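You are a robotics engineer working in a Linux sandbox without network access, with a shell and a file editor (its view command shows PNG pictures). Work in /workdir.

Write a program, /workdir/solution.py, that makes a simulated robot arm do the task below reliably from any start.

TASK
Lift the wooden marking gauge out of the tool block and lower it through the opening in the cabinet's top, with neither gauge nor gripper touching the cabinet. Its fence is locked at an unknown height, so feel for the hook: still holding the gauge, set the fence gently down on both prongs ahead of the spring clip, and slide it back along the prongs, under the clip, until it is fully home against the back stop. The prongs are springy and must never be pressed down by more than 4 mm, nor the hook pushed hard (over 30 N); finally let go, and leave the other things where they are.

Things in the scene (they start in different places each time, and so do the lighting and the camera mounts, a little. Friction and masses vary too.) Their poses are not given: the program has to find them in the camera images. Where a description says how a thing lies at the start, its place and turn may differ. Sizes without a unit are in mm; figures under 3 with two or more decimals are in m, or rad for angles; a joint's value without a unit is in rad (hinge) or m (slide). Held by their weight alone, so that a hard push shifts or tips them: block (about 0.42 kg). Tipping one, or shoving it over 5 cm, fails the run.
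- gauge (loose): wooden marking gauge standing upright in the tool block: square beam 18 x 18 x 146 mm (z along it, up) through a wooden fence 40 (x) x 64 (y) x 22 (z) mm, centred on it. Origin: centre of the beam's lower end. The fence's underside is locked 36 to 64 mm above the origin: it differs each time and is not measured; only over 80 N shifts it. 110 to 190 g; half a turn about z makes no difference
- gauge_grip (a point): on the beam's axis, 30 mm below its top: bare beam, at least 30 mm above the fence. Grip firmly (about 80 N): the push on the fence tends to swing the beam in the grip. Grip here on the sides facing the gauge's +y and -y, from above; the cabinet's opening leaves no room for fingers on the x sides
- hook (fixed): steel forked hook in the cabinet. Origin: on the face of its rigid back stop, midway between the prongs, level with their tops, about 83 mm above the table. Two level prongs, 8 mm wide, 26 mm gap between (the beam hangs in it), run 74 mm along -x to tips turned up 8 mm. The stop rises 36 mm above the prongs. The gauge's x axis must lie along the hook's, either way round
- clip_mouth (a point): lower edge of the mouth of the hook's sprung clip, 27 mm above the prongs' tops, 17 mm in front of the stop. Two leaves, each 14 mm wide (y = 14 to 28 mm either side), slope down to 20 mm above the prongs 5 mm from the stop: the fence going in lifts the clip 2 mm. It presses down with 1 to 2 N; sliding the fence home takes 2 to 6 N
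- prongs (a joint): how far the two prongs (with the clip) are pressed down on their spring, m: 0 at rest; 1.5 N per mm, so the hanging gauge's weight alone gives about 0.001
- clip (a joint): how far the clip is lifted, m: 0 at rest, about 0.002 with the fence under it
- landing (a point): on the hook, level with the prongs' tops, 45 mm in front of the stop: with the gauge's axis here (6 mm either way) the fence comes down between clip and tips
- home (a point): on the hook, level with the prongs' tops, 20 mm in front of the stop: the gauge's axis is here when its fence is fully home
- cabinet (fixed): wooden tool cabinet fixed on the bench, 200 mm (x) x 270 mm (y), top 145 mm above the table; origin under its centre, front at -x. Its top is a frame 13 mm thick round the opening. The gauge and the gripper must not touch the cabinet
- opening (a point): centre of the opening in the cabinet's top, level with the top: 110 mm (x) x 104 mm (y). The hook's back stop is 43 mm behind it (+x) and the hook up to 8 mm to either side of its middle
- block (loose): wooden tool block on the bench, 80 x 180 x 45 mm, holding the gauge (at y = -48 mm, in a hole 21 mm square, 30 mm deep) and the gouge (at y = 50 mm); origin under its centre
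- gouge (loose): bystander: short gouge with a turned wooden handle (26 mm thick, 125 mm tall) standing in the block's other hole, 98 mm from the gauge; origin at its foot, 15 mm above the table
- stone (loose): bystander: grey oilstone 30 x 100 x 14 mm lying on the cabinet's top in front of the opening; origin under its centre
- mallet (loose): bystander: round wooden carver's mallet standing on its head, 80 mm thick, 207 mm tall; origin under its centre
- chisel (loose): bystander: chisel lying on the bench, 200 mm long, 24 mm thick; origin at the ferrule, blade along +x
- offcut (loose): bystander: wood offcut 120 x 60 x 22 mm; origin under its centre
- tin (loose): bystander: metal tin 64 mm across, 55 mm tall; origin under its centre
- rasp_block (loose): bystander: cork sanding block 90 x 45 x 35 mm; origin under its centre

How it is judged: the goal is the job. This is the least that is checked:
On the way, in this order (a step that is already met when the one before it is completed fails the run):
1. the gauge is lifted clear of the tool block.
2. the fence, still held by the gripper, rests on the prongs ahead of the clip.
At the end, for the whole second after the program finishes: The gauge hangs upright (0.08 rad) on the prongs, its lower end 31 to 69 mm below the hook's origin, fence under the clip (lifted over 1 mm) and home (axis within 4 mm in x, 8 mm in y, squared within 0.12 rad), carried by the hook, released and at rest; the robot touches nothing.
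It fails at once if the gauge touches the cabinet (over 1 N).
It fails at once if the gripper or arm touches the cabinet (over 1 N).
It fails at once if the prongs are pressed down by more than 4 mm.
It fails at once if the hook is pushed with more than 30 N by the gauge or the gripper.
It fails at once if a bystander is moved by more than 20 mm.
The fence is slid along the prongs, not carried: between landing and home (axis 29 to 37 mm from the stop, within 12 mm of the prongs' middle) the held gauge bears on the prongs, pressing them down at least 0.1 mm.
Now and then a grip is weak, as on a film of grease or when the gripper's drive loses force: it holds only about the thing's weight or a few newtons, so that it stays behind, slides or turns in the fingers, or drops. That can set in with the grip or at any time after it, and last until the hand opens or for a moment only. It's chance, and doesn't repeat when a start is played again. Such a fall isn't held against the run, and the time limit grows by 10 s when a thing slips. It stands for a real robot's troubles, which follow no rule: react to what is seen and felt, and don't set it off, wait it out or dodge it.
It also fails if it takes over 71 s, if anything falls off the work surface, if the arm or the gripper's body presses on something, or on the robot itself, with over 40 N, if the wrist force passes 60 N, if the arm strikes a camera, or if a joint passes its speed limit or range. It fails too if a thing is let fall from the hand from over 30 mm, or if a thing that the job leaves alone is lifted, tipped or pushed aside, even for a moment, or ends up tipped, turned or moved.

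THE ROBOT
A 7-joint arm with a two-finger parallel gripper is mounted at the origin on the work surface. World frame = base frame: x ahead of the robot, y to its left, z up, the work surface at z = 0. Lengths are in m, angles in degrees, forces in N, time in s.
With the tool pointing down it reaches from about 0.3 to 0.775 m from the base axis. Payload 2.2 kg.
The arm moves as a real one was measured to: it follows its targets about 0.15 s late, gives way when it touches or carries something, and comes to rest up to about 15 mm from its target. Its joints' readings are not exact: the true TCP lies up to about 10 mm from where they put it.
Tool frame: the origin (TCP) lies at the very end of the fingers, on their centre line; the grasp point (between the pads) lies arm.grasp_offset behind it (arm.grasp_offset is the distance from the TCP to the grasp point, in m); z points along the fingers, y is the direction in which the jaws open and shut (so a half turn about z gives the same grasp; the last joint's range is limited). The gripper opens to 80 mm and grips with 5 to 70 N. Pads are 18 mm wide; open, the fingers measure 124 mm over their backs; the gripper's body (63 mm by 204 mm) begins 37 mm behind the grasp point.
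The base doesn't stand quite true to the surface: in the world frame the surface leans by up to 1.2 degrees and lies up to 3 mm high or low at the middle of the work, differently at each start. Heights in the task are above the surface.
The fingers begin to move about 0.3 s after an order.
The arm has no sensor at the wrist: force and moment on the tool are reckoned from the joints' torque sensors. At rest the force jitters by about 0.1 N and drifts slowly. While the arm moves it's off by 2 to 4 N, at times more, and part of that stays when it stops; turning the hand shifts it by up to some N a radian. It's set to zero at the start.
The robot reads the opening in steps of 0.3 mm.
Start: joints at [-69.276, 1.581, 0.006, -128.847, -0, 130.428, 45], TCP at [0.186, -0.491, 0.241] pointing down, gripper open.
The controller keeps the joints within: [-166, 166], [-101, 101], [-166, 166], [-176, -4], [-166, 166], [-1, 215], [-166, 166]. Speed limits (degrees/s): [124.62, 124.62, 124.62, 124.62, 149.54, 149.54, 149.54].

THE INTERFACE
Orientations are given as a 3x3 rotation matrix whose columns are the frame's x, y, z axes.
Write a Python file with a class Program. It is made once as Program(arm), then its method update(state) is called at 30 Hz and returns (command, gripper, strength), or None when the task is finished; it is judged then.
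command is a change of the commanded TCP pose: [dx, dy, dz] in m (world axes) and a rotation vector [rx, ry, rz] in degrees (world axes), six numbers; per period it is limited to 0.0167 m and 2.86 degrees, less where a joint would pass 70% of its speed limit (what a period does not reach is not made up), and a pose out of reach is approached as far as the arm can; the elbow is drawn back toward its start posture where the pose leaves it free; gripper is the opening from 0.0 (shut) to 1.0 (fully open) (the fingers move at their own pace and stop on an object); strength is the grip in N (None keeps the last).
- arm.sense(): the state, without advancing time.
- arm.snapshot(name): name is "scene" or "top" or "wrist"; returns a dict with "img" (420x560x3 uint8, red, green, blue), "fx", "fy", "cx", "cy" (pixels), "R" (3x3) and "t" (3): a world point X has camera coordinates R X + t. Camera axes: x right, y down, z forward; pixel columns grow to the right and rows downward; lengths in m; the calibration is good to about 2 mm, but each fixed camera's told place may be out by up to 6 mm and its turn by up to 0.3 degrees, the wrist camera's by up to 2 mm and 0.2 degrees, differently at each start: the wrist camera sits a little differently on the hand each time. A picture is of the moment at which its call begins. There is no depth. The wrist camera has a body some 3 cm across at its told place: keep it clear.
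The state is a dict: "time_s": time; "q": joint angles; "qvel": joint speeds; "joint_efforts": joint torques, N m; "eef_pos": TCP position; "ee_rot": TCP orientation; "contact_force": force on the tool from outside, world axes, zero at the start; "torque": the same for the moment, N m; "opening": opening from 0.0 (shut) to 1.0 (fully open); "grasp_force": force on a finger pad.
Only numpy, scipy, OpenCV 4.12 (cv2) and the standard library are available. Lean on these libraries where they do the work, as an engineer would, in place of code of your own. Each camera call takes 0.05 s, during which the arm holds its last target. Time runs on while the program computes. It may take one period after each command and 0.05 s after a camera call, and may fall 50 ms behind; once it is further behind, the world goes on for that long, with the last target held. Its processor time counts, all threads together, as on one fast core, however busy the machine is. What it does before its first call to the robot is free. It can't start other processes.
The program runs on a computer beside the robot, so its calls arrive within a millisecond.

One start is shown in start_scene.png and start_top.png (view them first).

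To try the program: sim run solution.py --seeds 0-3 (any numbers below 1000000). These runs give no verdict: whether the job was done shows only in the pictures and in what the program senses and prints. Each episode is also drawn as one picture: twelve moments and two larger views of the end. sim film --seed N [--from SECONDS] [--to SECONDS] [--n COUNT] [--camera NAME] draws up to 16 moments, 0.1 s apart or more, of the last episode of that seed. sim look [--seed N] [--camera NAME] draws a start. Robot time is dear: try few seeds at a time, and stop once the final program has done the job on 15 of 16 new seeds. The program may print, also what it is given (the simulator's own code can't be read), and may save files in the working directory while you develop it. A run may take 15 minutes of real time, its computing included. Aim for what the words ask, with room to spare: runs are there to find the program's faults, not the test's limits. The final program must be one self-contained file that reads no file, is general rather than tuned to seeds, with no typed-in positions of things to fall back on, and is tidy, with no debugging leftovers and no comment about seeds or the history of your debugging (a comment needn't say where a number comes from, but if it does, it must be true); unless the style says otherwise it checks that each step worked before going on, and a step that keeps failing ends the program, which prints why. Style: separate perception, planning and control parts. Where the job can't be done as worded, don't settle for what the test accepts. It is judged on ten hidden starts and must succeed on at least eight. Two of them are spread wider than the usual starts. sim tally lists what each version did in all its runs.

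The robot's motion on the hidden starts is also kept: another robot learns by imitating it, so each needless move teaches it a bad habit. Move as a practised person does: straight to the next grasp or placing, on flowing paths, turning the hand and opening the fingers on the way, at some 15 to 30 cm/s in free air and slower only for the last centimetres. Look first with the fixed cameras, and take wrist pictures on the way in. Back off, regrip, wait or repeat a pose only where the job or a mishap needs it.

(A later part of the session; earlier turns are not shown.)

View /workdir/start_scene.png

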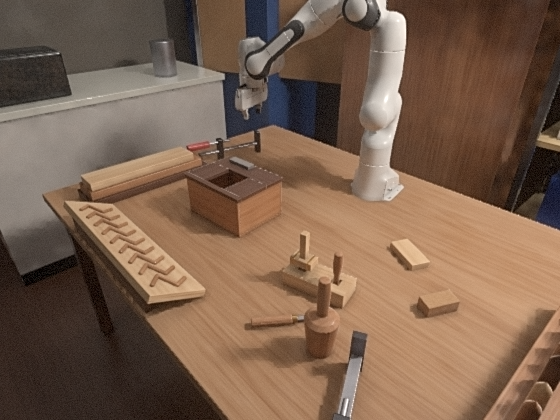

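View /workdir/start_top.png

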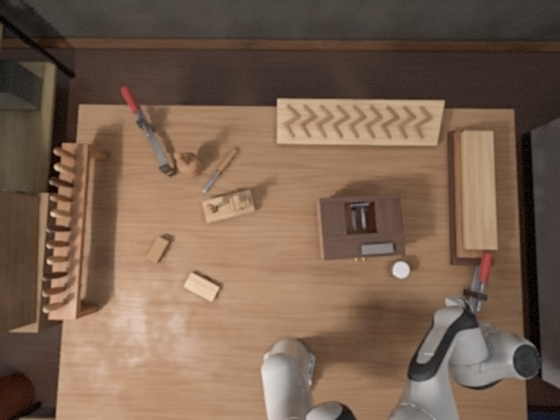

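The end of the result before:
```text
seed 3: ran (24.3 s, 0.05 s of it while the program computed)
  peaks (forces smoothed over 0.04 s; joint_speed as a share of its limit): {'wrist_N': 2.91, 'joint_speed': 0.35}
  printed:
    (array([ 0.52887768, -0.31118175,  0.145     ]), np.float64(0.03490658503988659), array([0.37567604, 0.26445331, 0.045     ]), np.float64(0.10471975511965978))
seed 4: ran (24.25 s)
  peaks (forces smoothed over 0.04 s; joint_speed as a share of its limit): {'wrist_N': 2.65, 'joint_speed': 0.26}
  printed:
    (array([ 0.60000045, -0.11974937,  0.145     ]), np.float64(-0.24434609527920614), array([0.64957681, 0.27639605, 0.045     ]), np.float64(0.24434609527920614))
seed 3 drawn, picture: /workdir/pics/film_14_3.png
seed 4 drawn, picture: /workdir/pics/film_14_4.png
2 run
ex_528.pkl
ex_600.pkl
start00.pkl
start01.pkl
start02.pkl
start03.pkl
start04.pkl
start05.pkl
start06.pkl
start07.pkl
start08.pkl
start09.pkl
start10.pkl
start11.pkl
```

```bash
cd /workdir; python3 -c "import matplotlib" ; cat > plot.py <<'E'
import numpy as np, cv2
def plot(t,panels,fn,W=1500,H=230,tags=None):
    ims=[]
    for name,Y in panels:
        Y=np.asarray(Y,float).reshape(len(t),-1); im=np.full((H,W,3),255,np.uint8)
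        lo,hi=np.nanmin(Y),np.nanmax(Y); hi=max(hi,lo+1e-6); m=(hi-lo)*.05; lo-=m;hi+=m
        X=60+(t-t[0])/(t[-1]-t[0])*(W-70)
        s=10**np.floor(np.log10((hi-lo)/2.5)); s*= 5 if (hi-lo)/s>20 else 2 if (hi-lo)/s>10 else 1
        for y in np.arange(np.ceil(lo/s),hi/s)*s:
            yy=int(H-(y-lo)/(hi-lo)*H); cv2.line(im,(60,yy),(W,yy),(225,)*3); cv2.putText(im,'%g'%round(y,4),(2,yy+4),0,.4,(0,0,0))
        for x in np.arange(np.ceil(t[0]),t[-1]):
            xx=int(np.interp(x,t,X)); cv2.line(im,(xx,0),(xx,H),(225,)*3); cv2.putText(im,'%g'%x,(xx,H-3),0,.4,(0,0,0))
        if tags:
            for i in range(len(t)):
                if i==0 or tags[i]!=tags[i-1]: cv2.line(im,(int(X[i]),0),(int(X[i]),H),(150,)*3);cv2.putText(im,tags[i],(int(X[i]),28),0,.4,(0,0,0))
        for k in range(Y.shape[1]):
            cv2.polylines(im,[np.c_[X,H-(np.nan_to_num(Y[:,k],nan=lo)-lo)/(hi-lo)*H].astype(np.int32)],False,[(0,0,255),(0,160,0),(255,0,0),(0,0,0),(200,0,200),(0,180,220),(180,180,0)][k],1,cv2.LINE_AA)
        cv2.putText(im,name,(70,14),0,.5,(0,0,0)); im[-1]=0; ims.append(im)
    cv2.imwrite(fn,np.vstack(ims))
E
cat > v3.py <<'E'
import pickle
from plot import *
from scipy.spatial.transform import Rotation as Rot
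for k,f in enumerate(('528','600')):
    log,pics,info=pickle.load(open('data/ex_%s.pkl'%f,'rb'))
    A=lambda k:np.array([l[k] for l in log])
    t=A('time_s'); e=(A('eef_pos')-A('cmd'))*1000
    lag=np.stack([np.interp(t-.18,t,A('cmd')[:,i]) for i in range(3)],1)
    r=Rot.from_matrix(A('ee_rot')@A('cR').transpose(0,2,1)).as_rotvec(degrees=True)
    plot(t,[('err',np.clip(e,-12,12)),('err lag',np.clip((A('eef_pos')-lag)*1000,-12,12)),('rot err',np.clip(r,-2,2)),('F',A('contact_force')),('M',A('torque')),('qvel',np.clip(A('qvel'),-4,4))],'pics/p%d.png'%k,tags=list(A('tag')))
    I=[p[2]['img'][...,::-1] for p in pics]; I+= [I[0]*0]*(12-len(I))
    cv2.imwrite('pics/w%d.png'%k,np.vstack([np.hstack(I[i*3:i*3+3]) for i in range(4)]))
E
python3 v3.py
```

View /workdir/pics/p0.png

View /workdir/pics/p1.png

View /workdir/pics/w0.png

View /workdir/pics/w1.png

```text
Traceback (most recent call last):
  File "<string>", line 1, in <module>
    import matplotlib
ModuleNotFoundError: No module named 'matplotlib'
```

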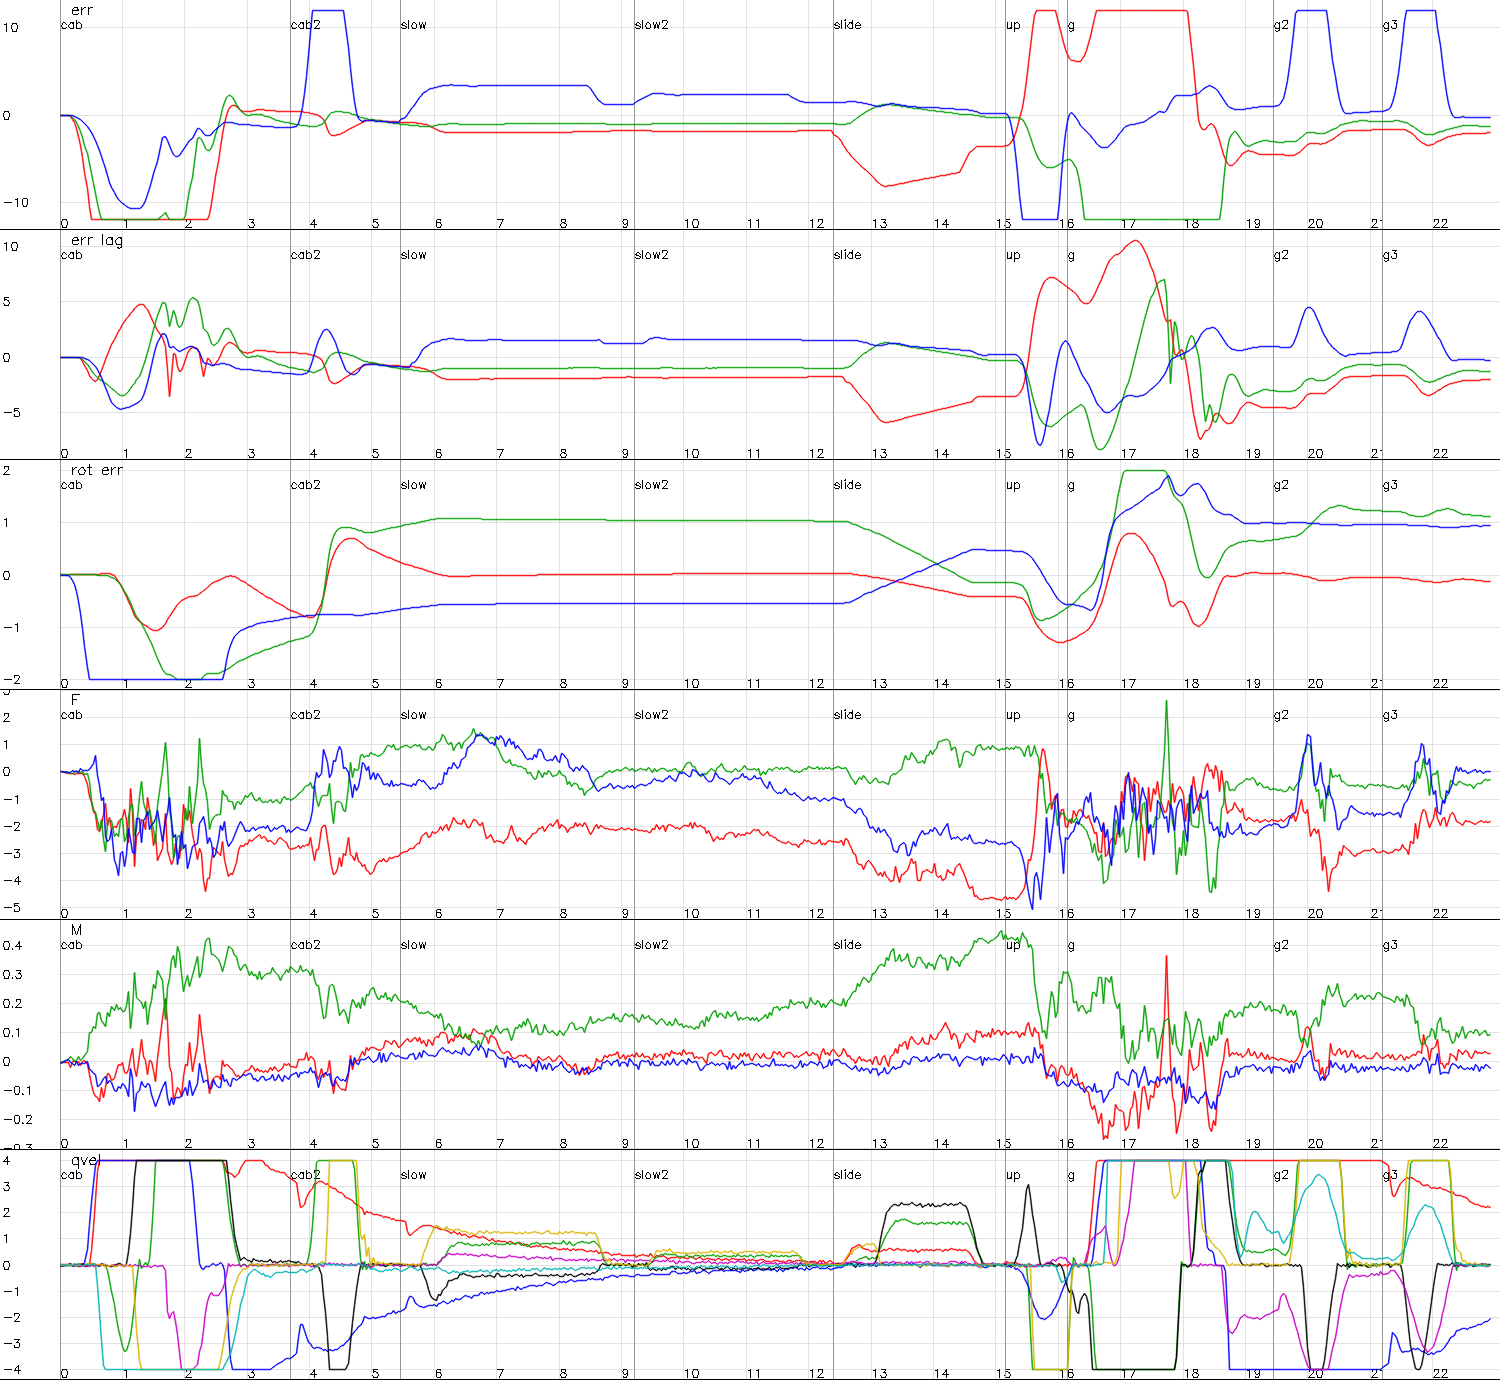

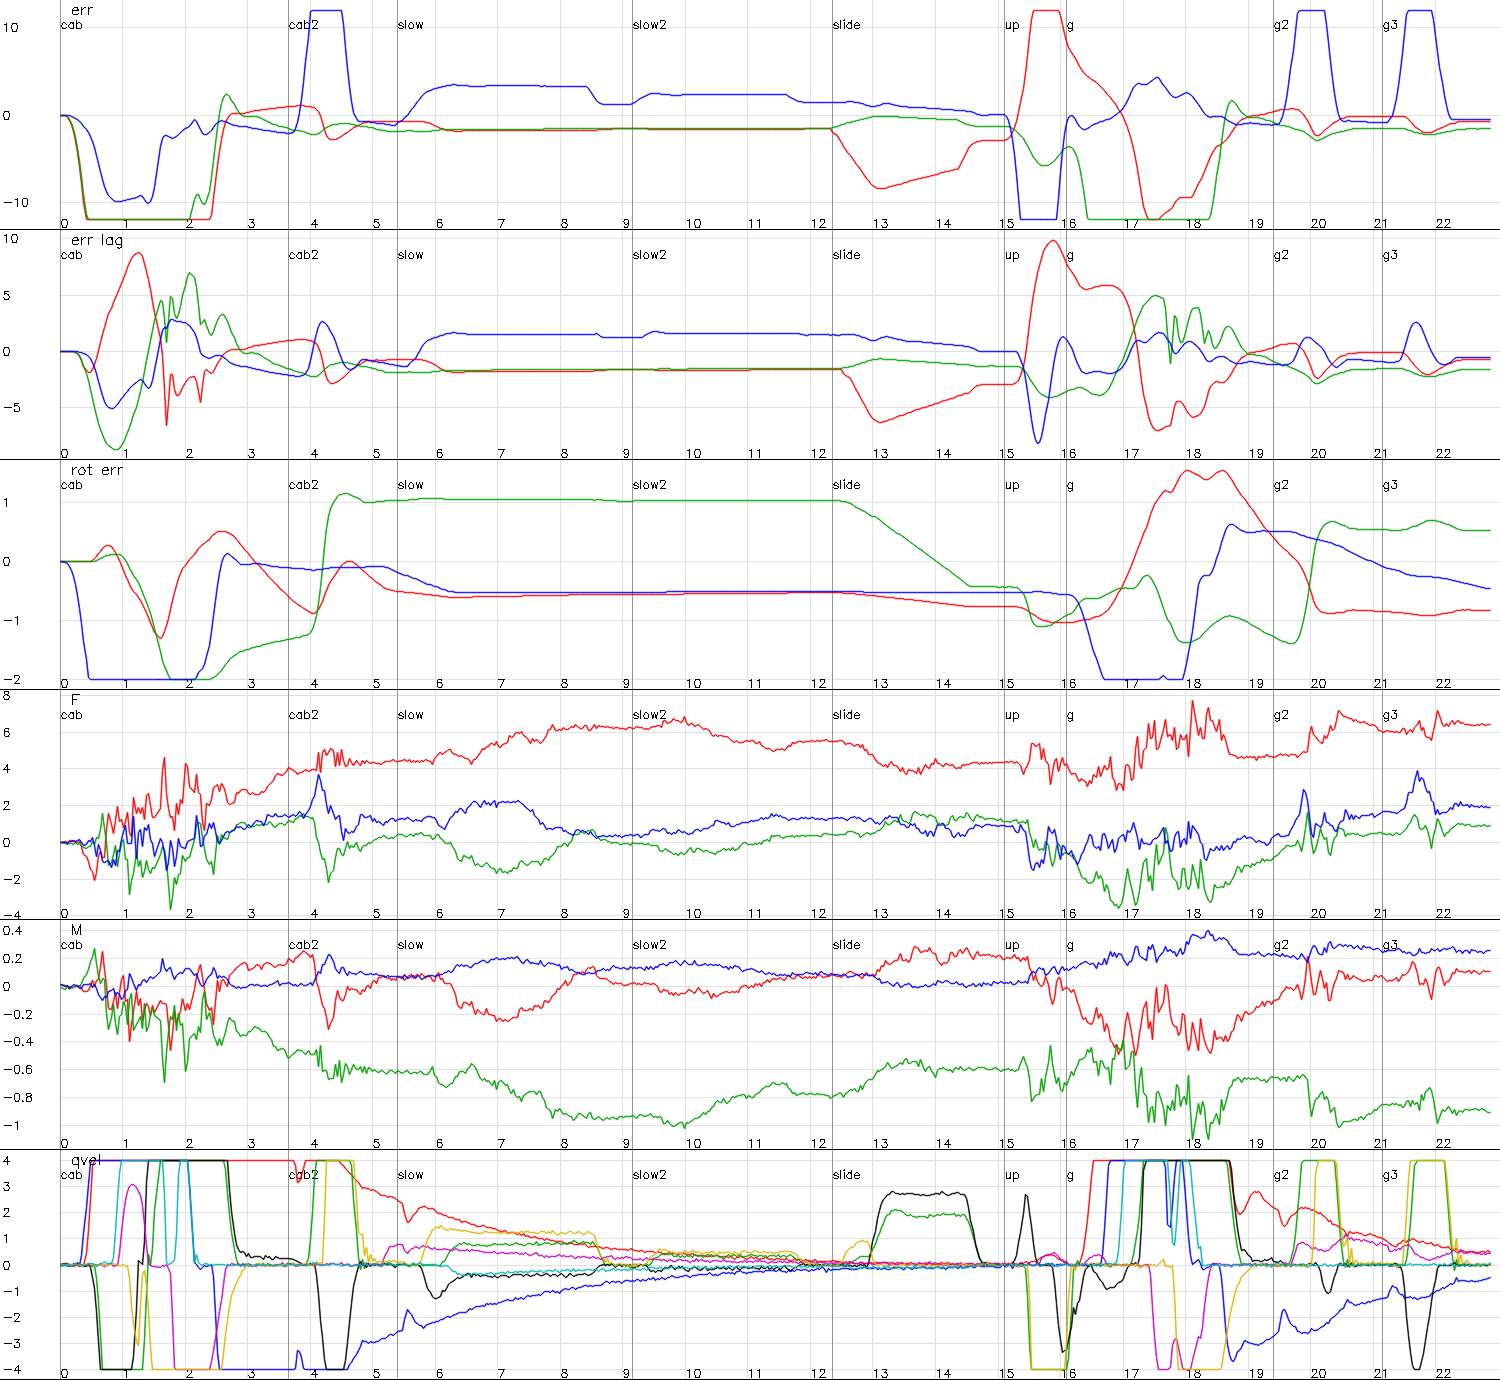

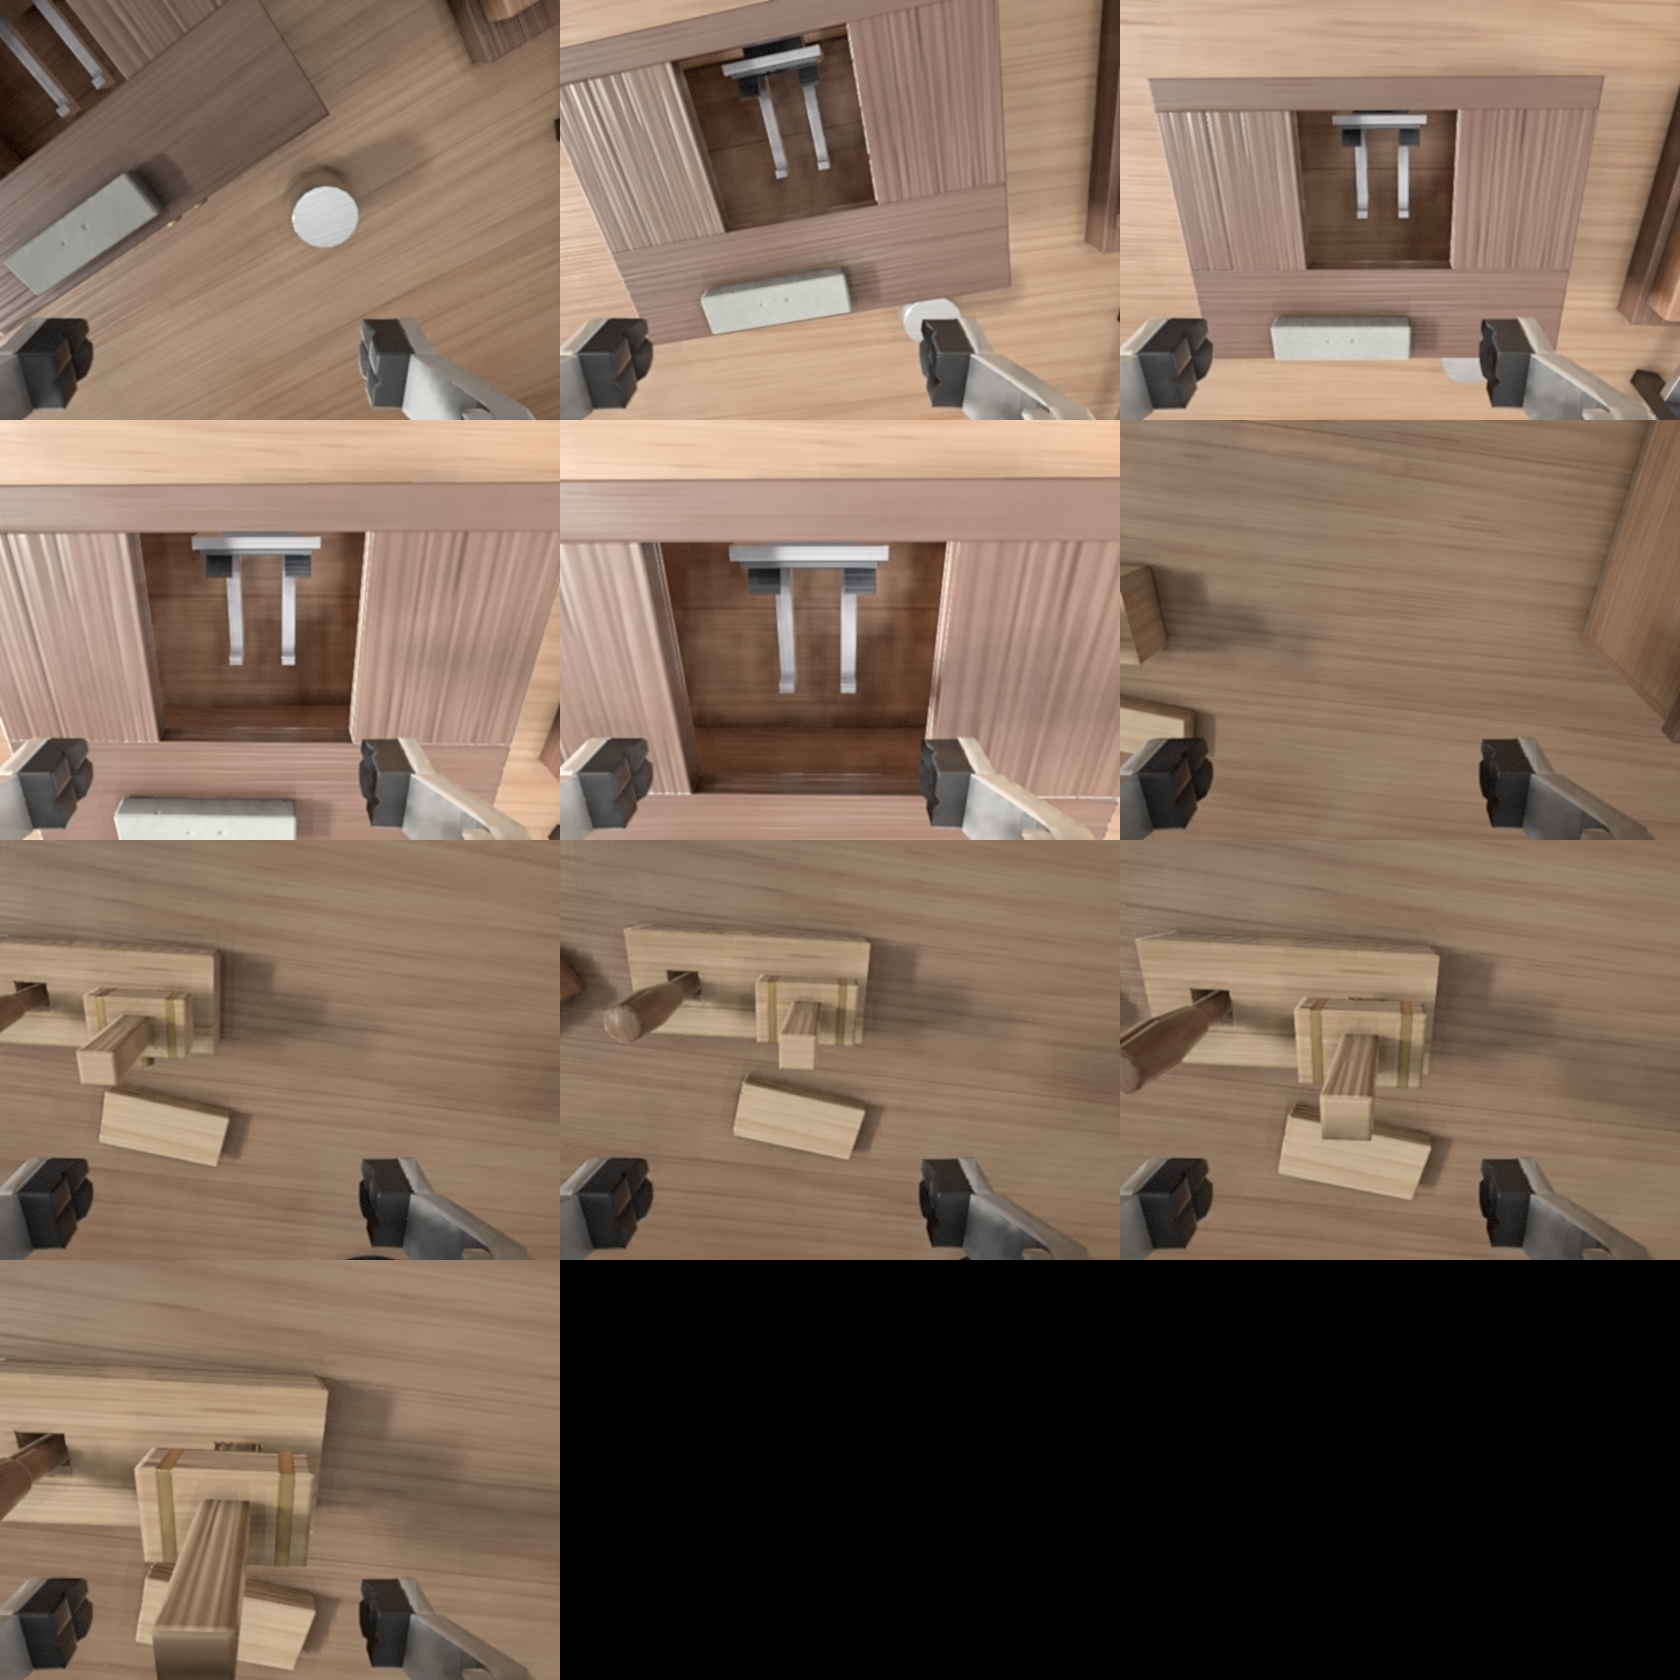

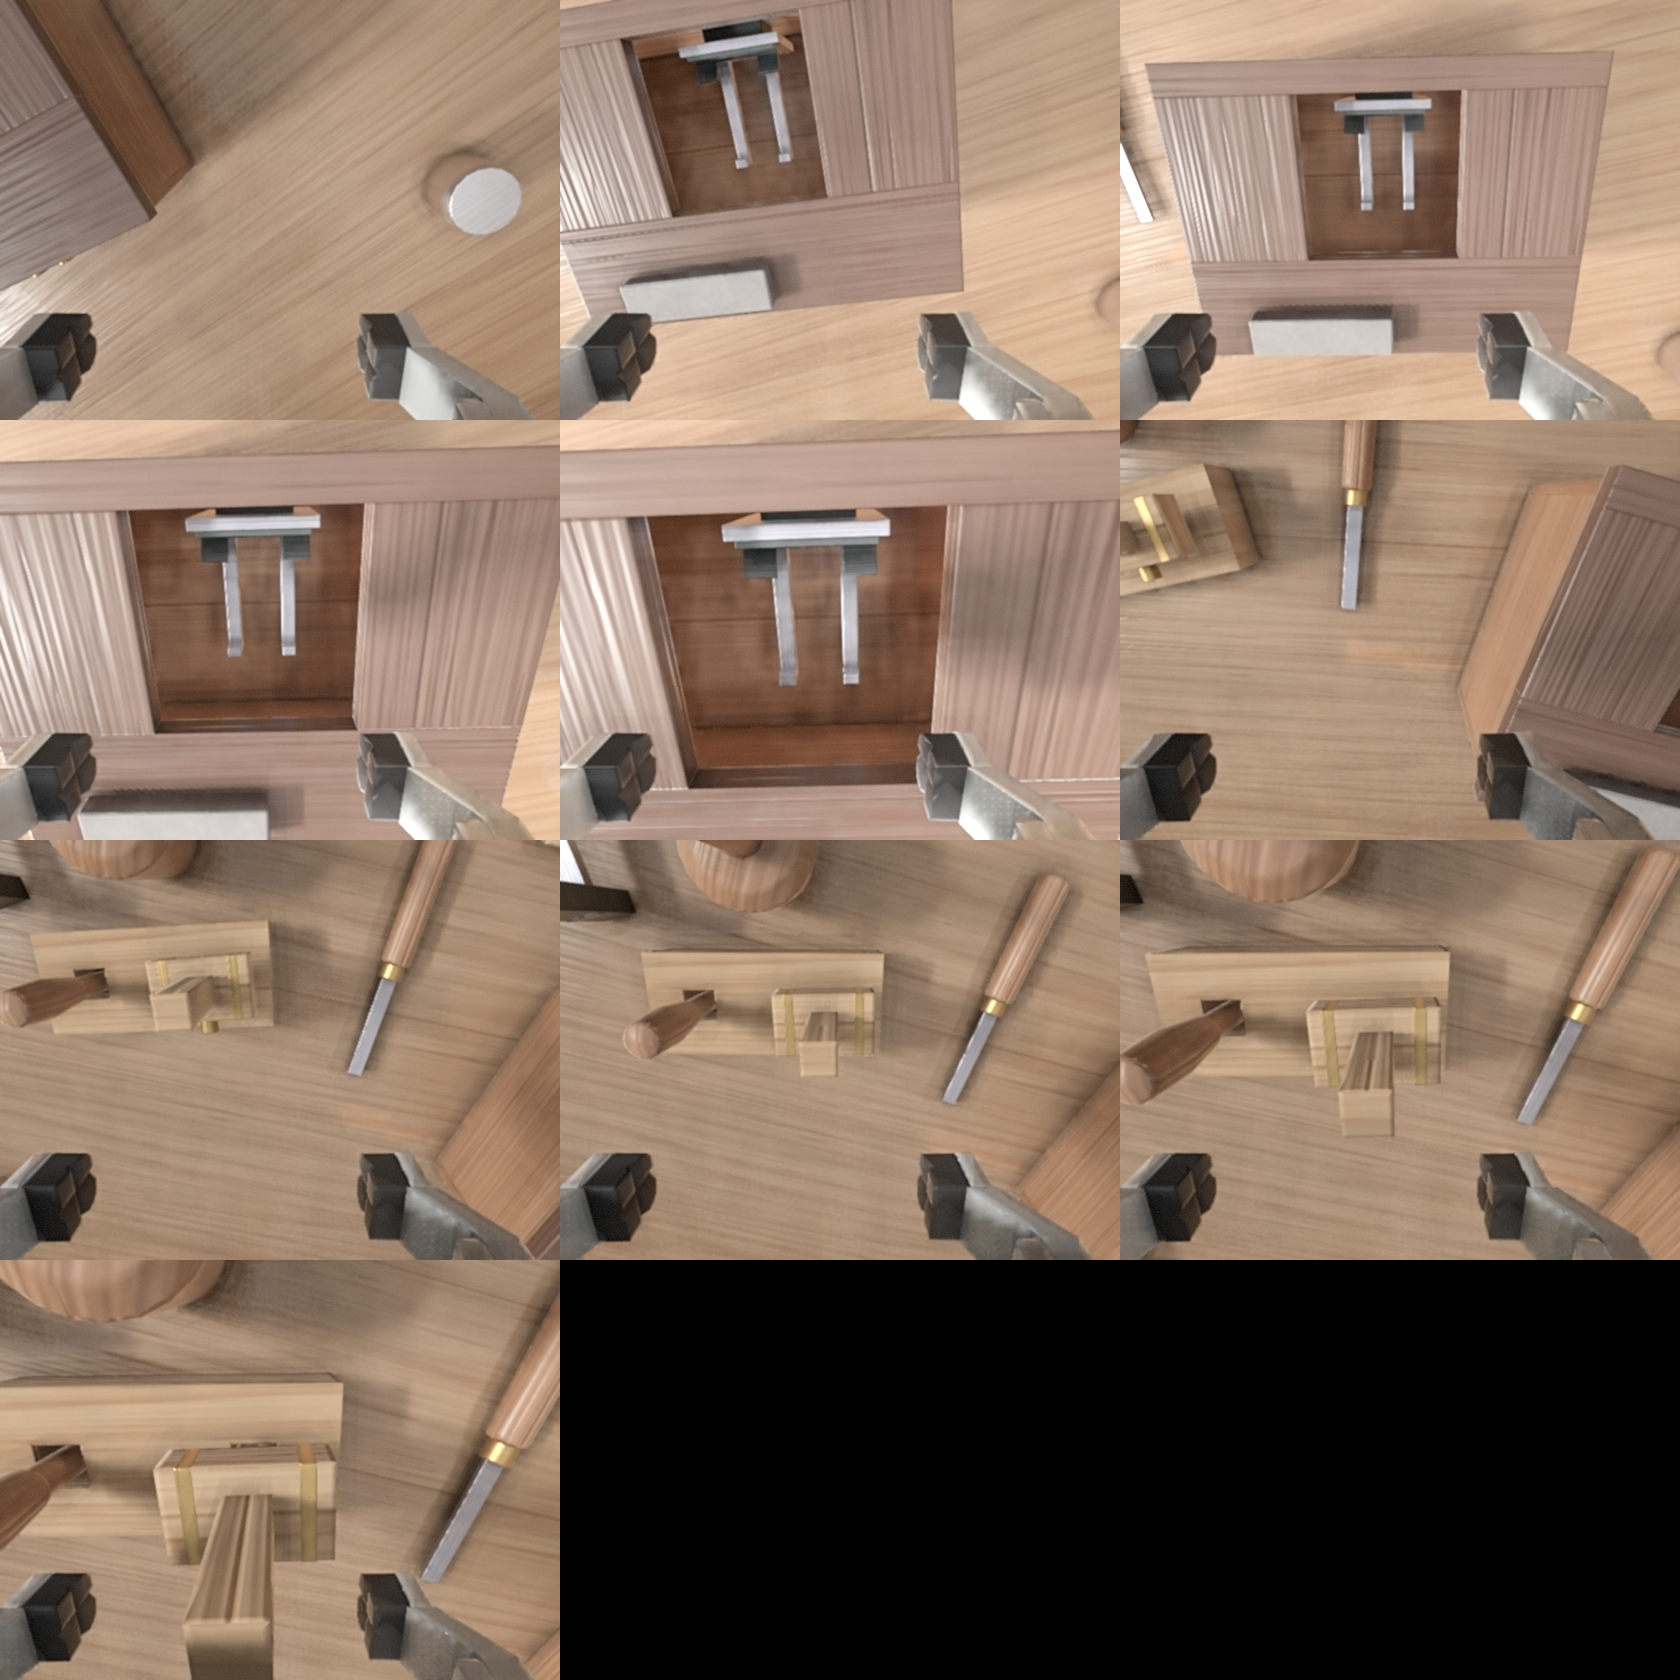

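```bash
cd /workdir; cat > v4.py <<'E'
import pickle,cv2,numpy as np
I=[]
for f in ('528','600'):
    log,pics,info=pickle.load(open('data/ex_%s.pkl'%f,'rb'))
    I.append(np.hstack([cv2.resize(pics[k][2]['img'][y:y+200,x:x+200,::-1],None,fx=4,fy=4,interpolation=cv2.INTER_CUBIC) for k,x,y in((4,150,85),(1,125,10))]))
cv2.imwrite('pics/t.png',np.vstack(I))
I=[]
for f in ('528','600'):
    log,pics,info=pickle.load(open('data/ex_%s.pkl'%f,'rb'))
    I.append(np.hstack([cv2.resize(pics[k][2]['img'][y:y+266,x:x+266,::-1],None,fx=3,fy=3,interpolation=cv2.INTER_CUBIC) for k,x,y in((9,100,154),(6,20,60))]))
cv2.imwrite('pics/s.png',np.vstack(I))
E
python3 v4.py
```

View /workdir/pics/t.png

View /workdir/pics/s.png

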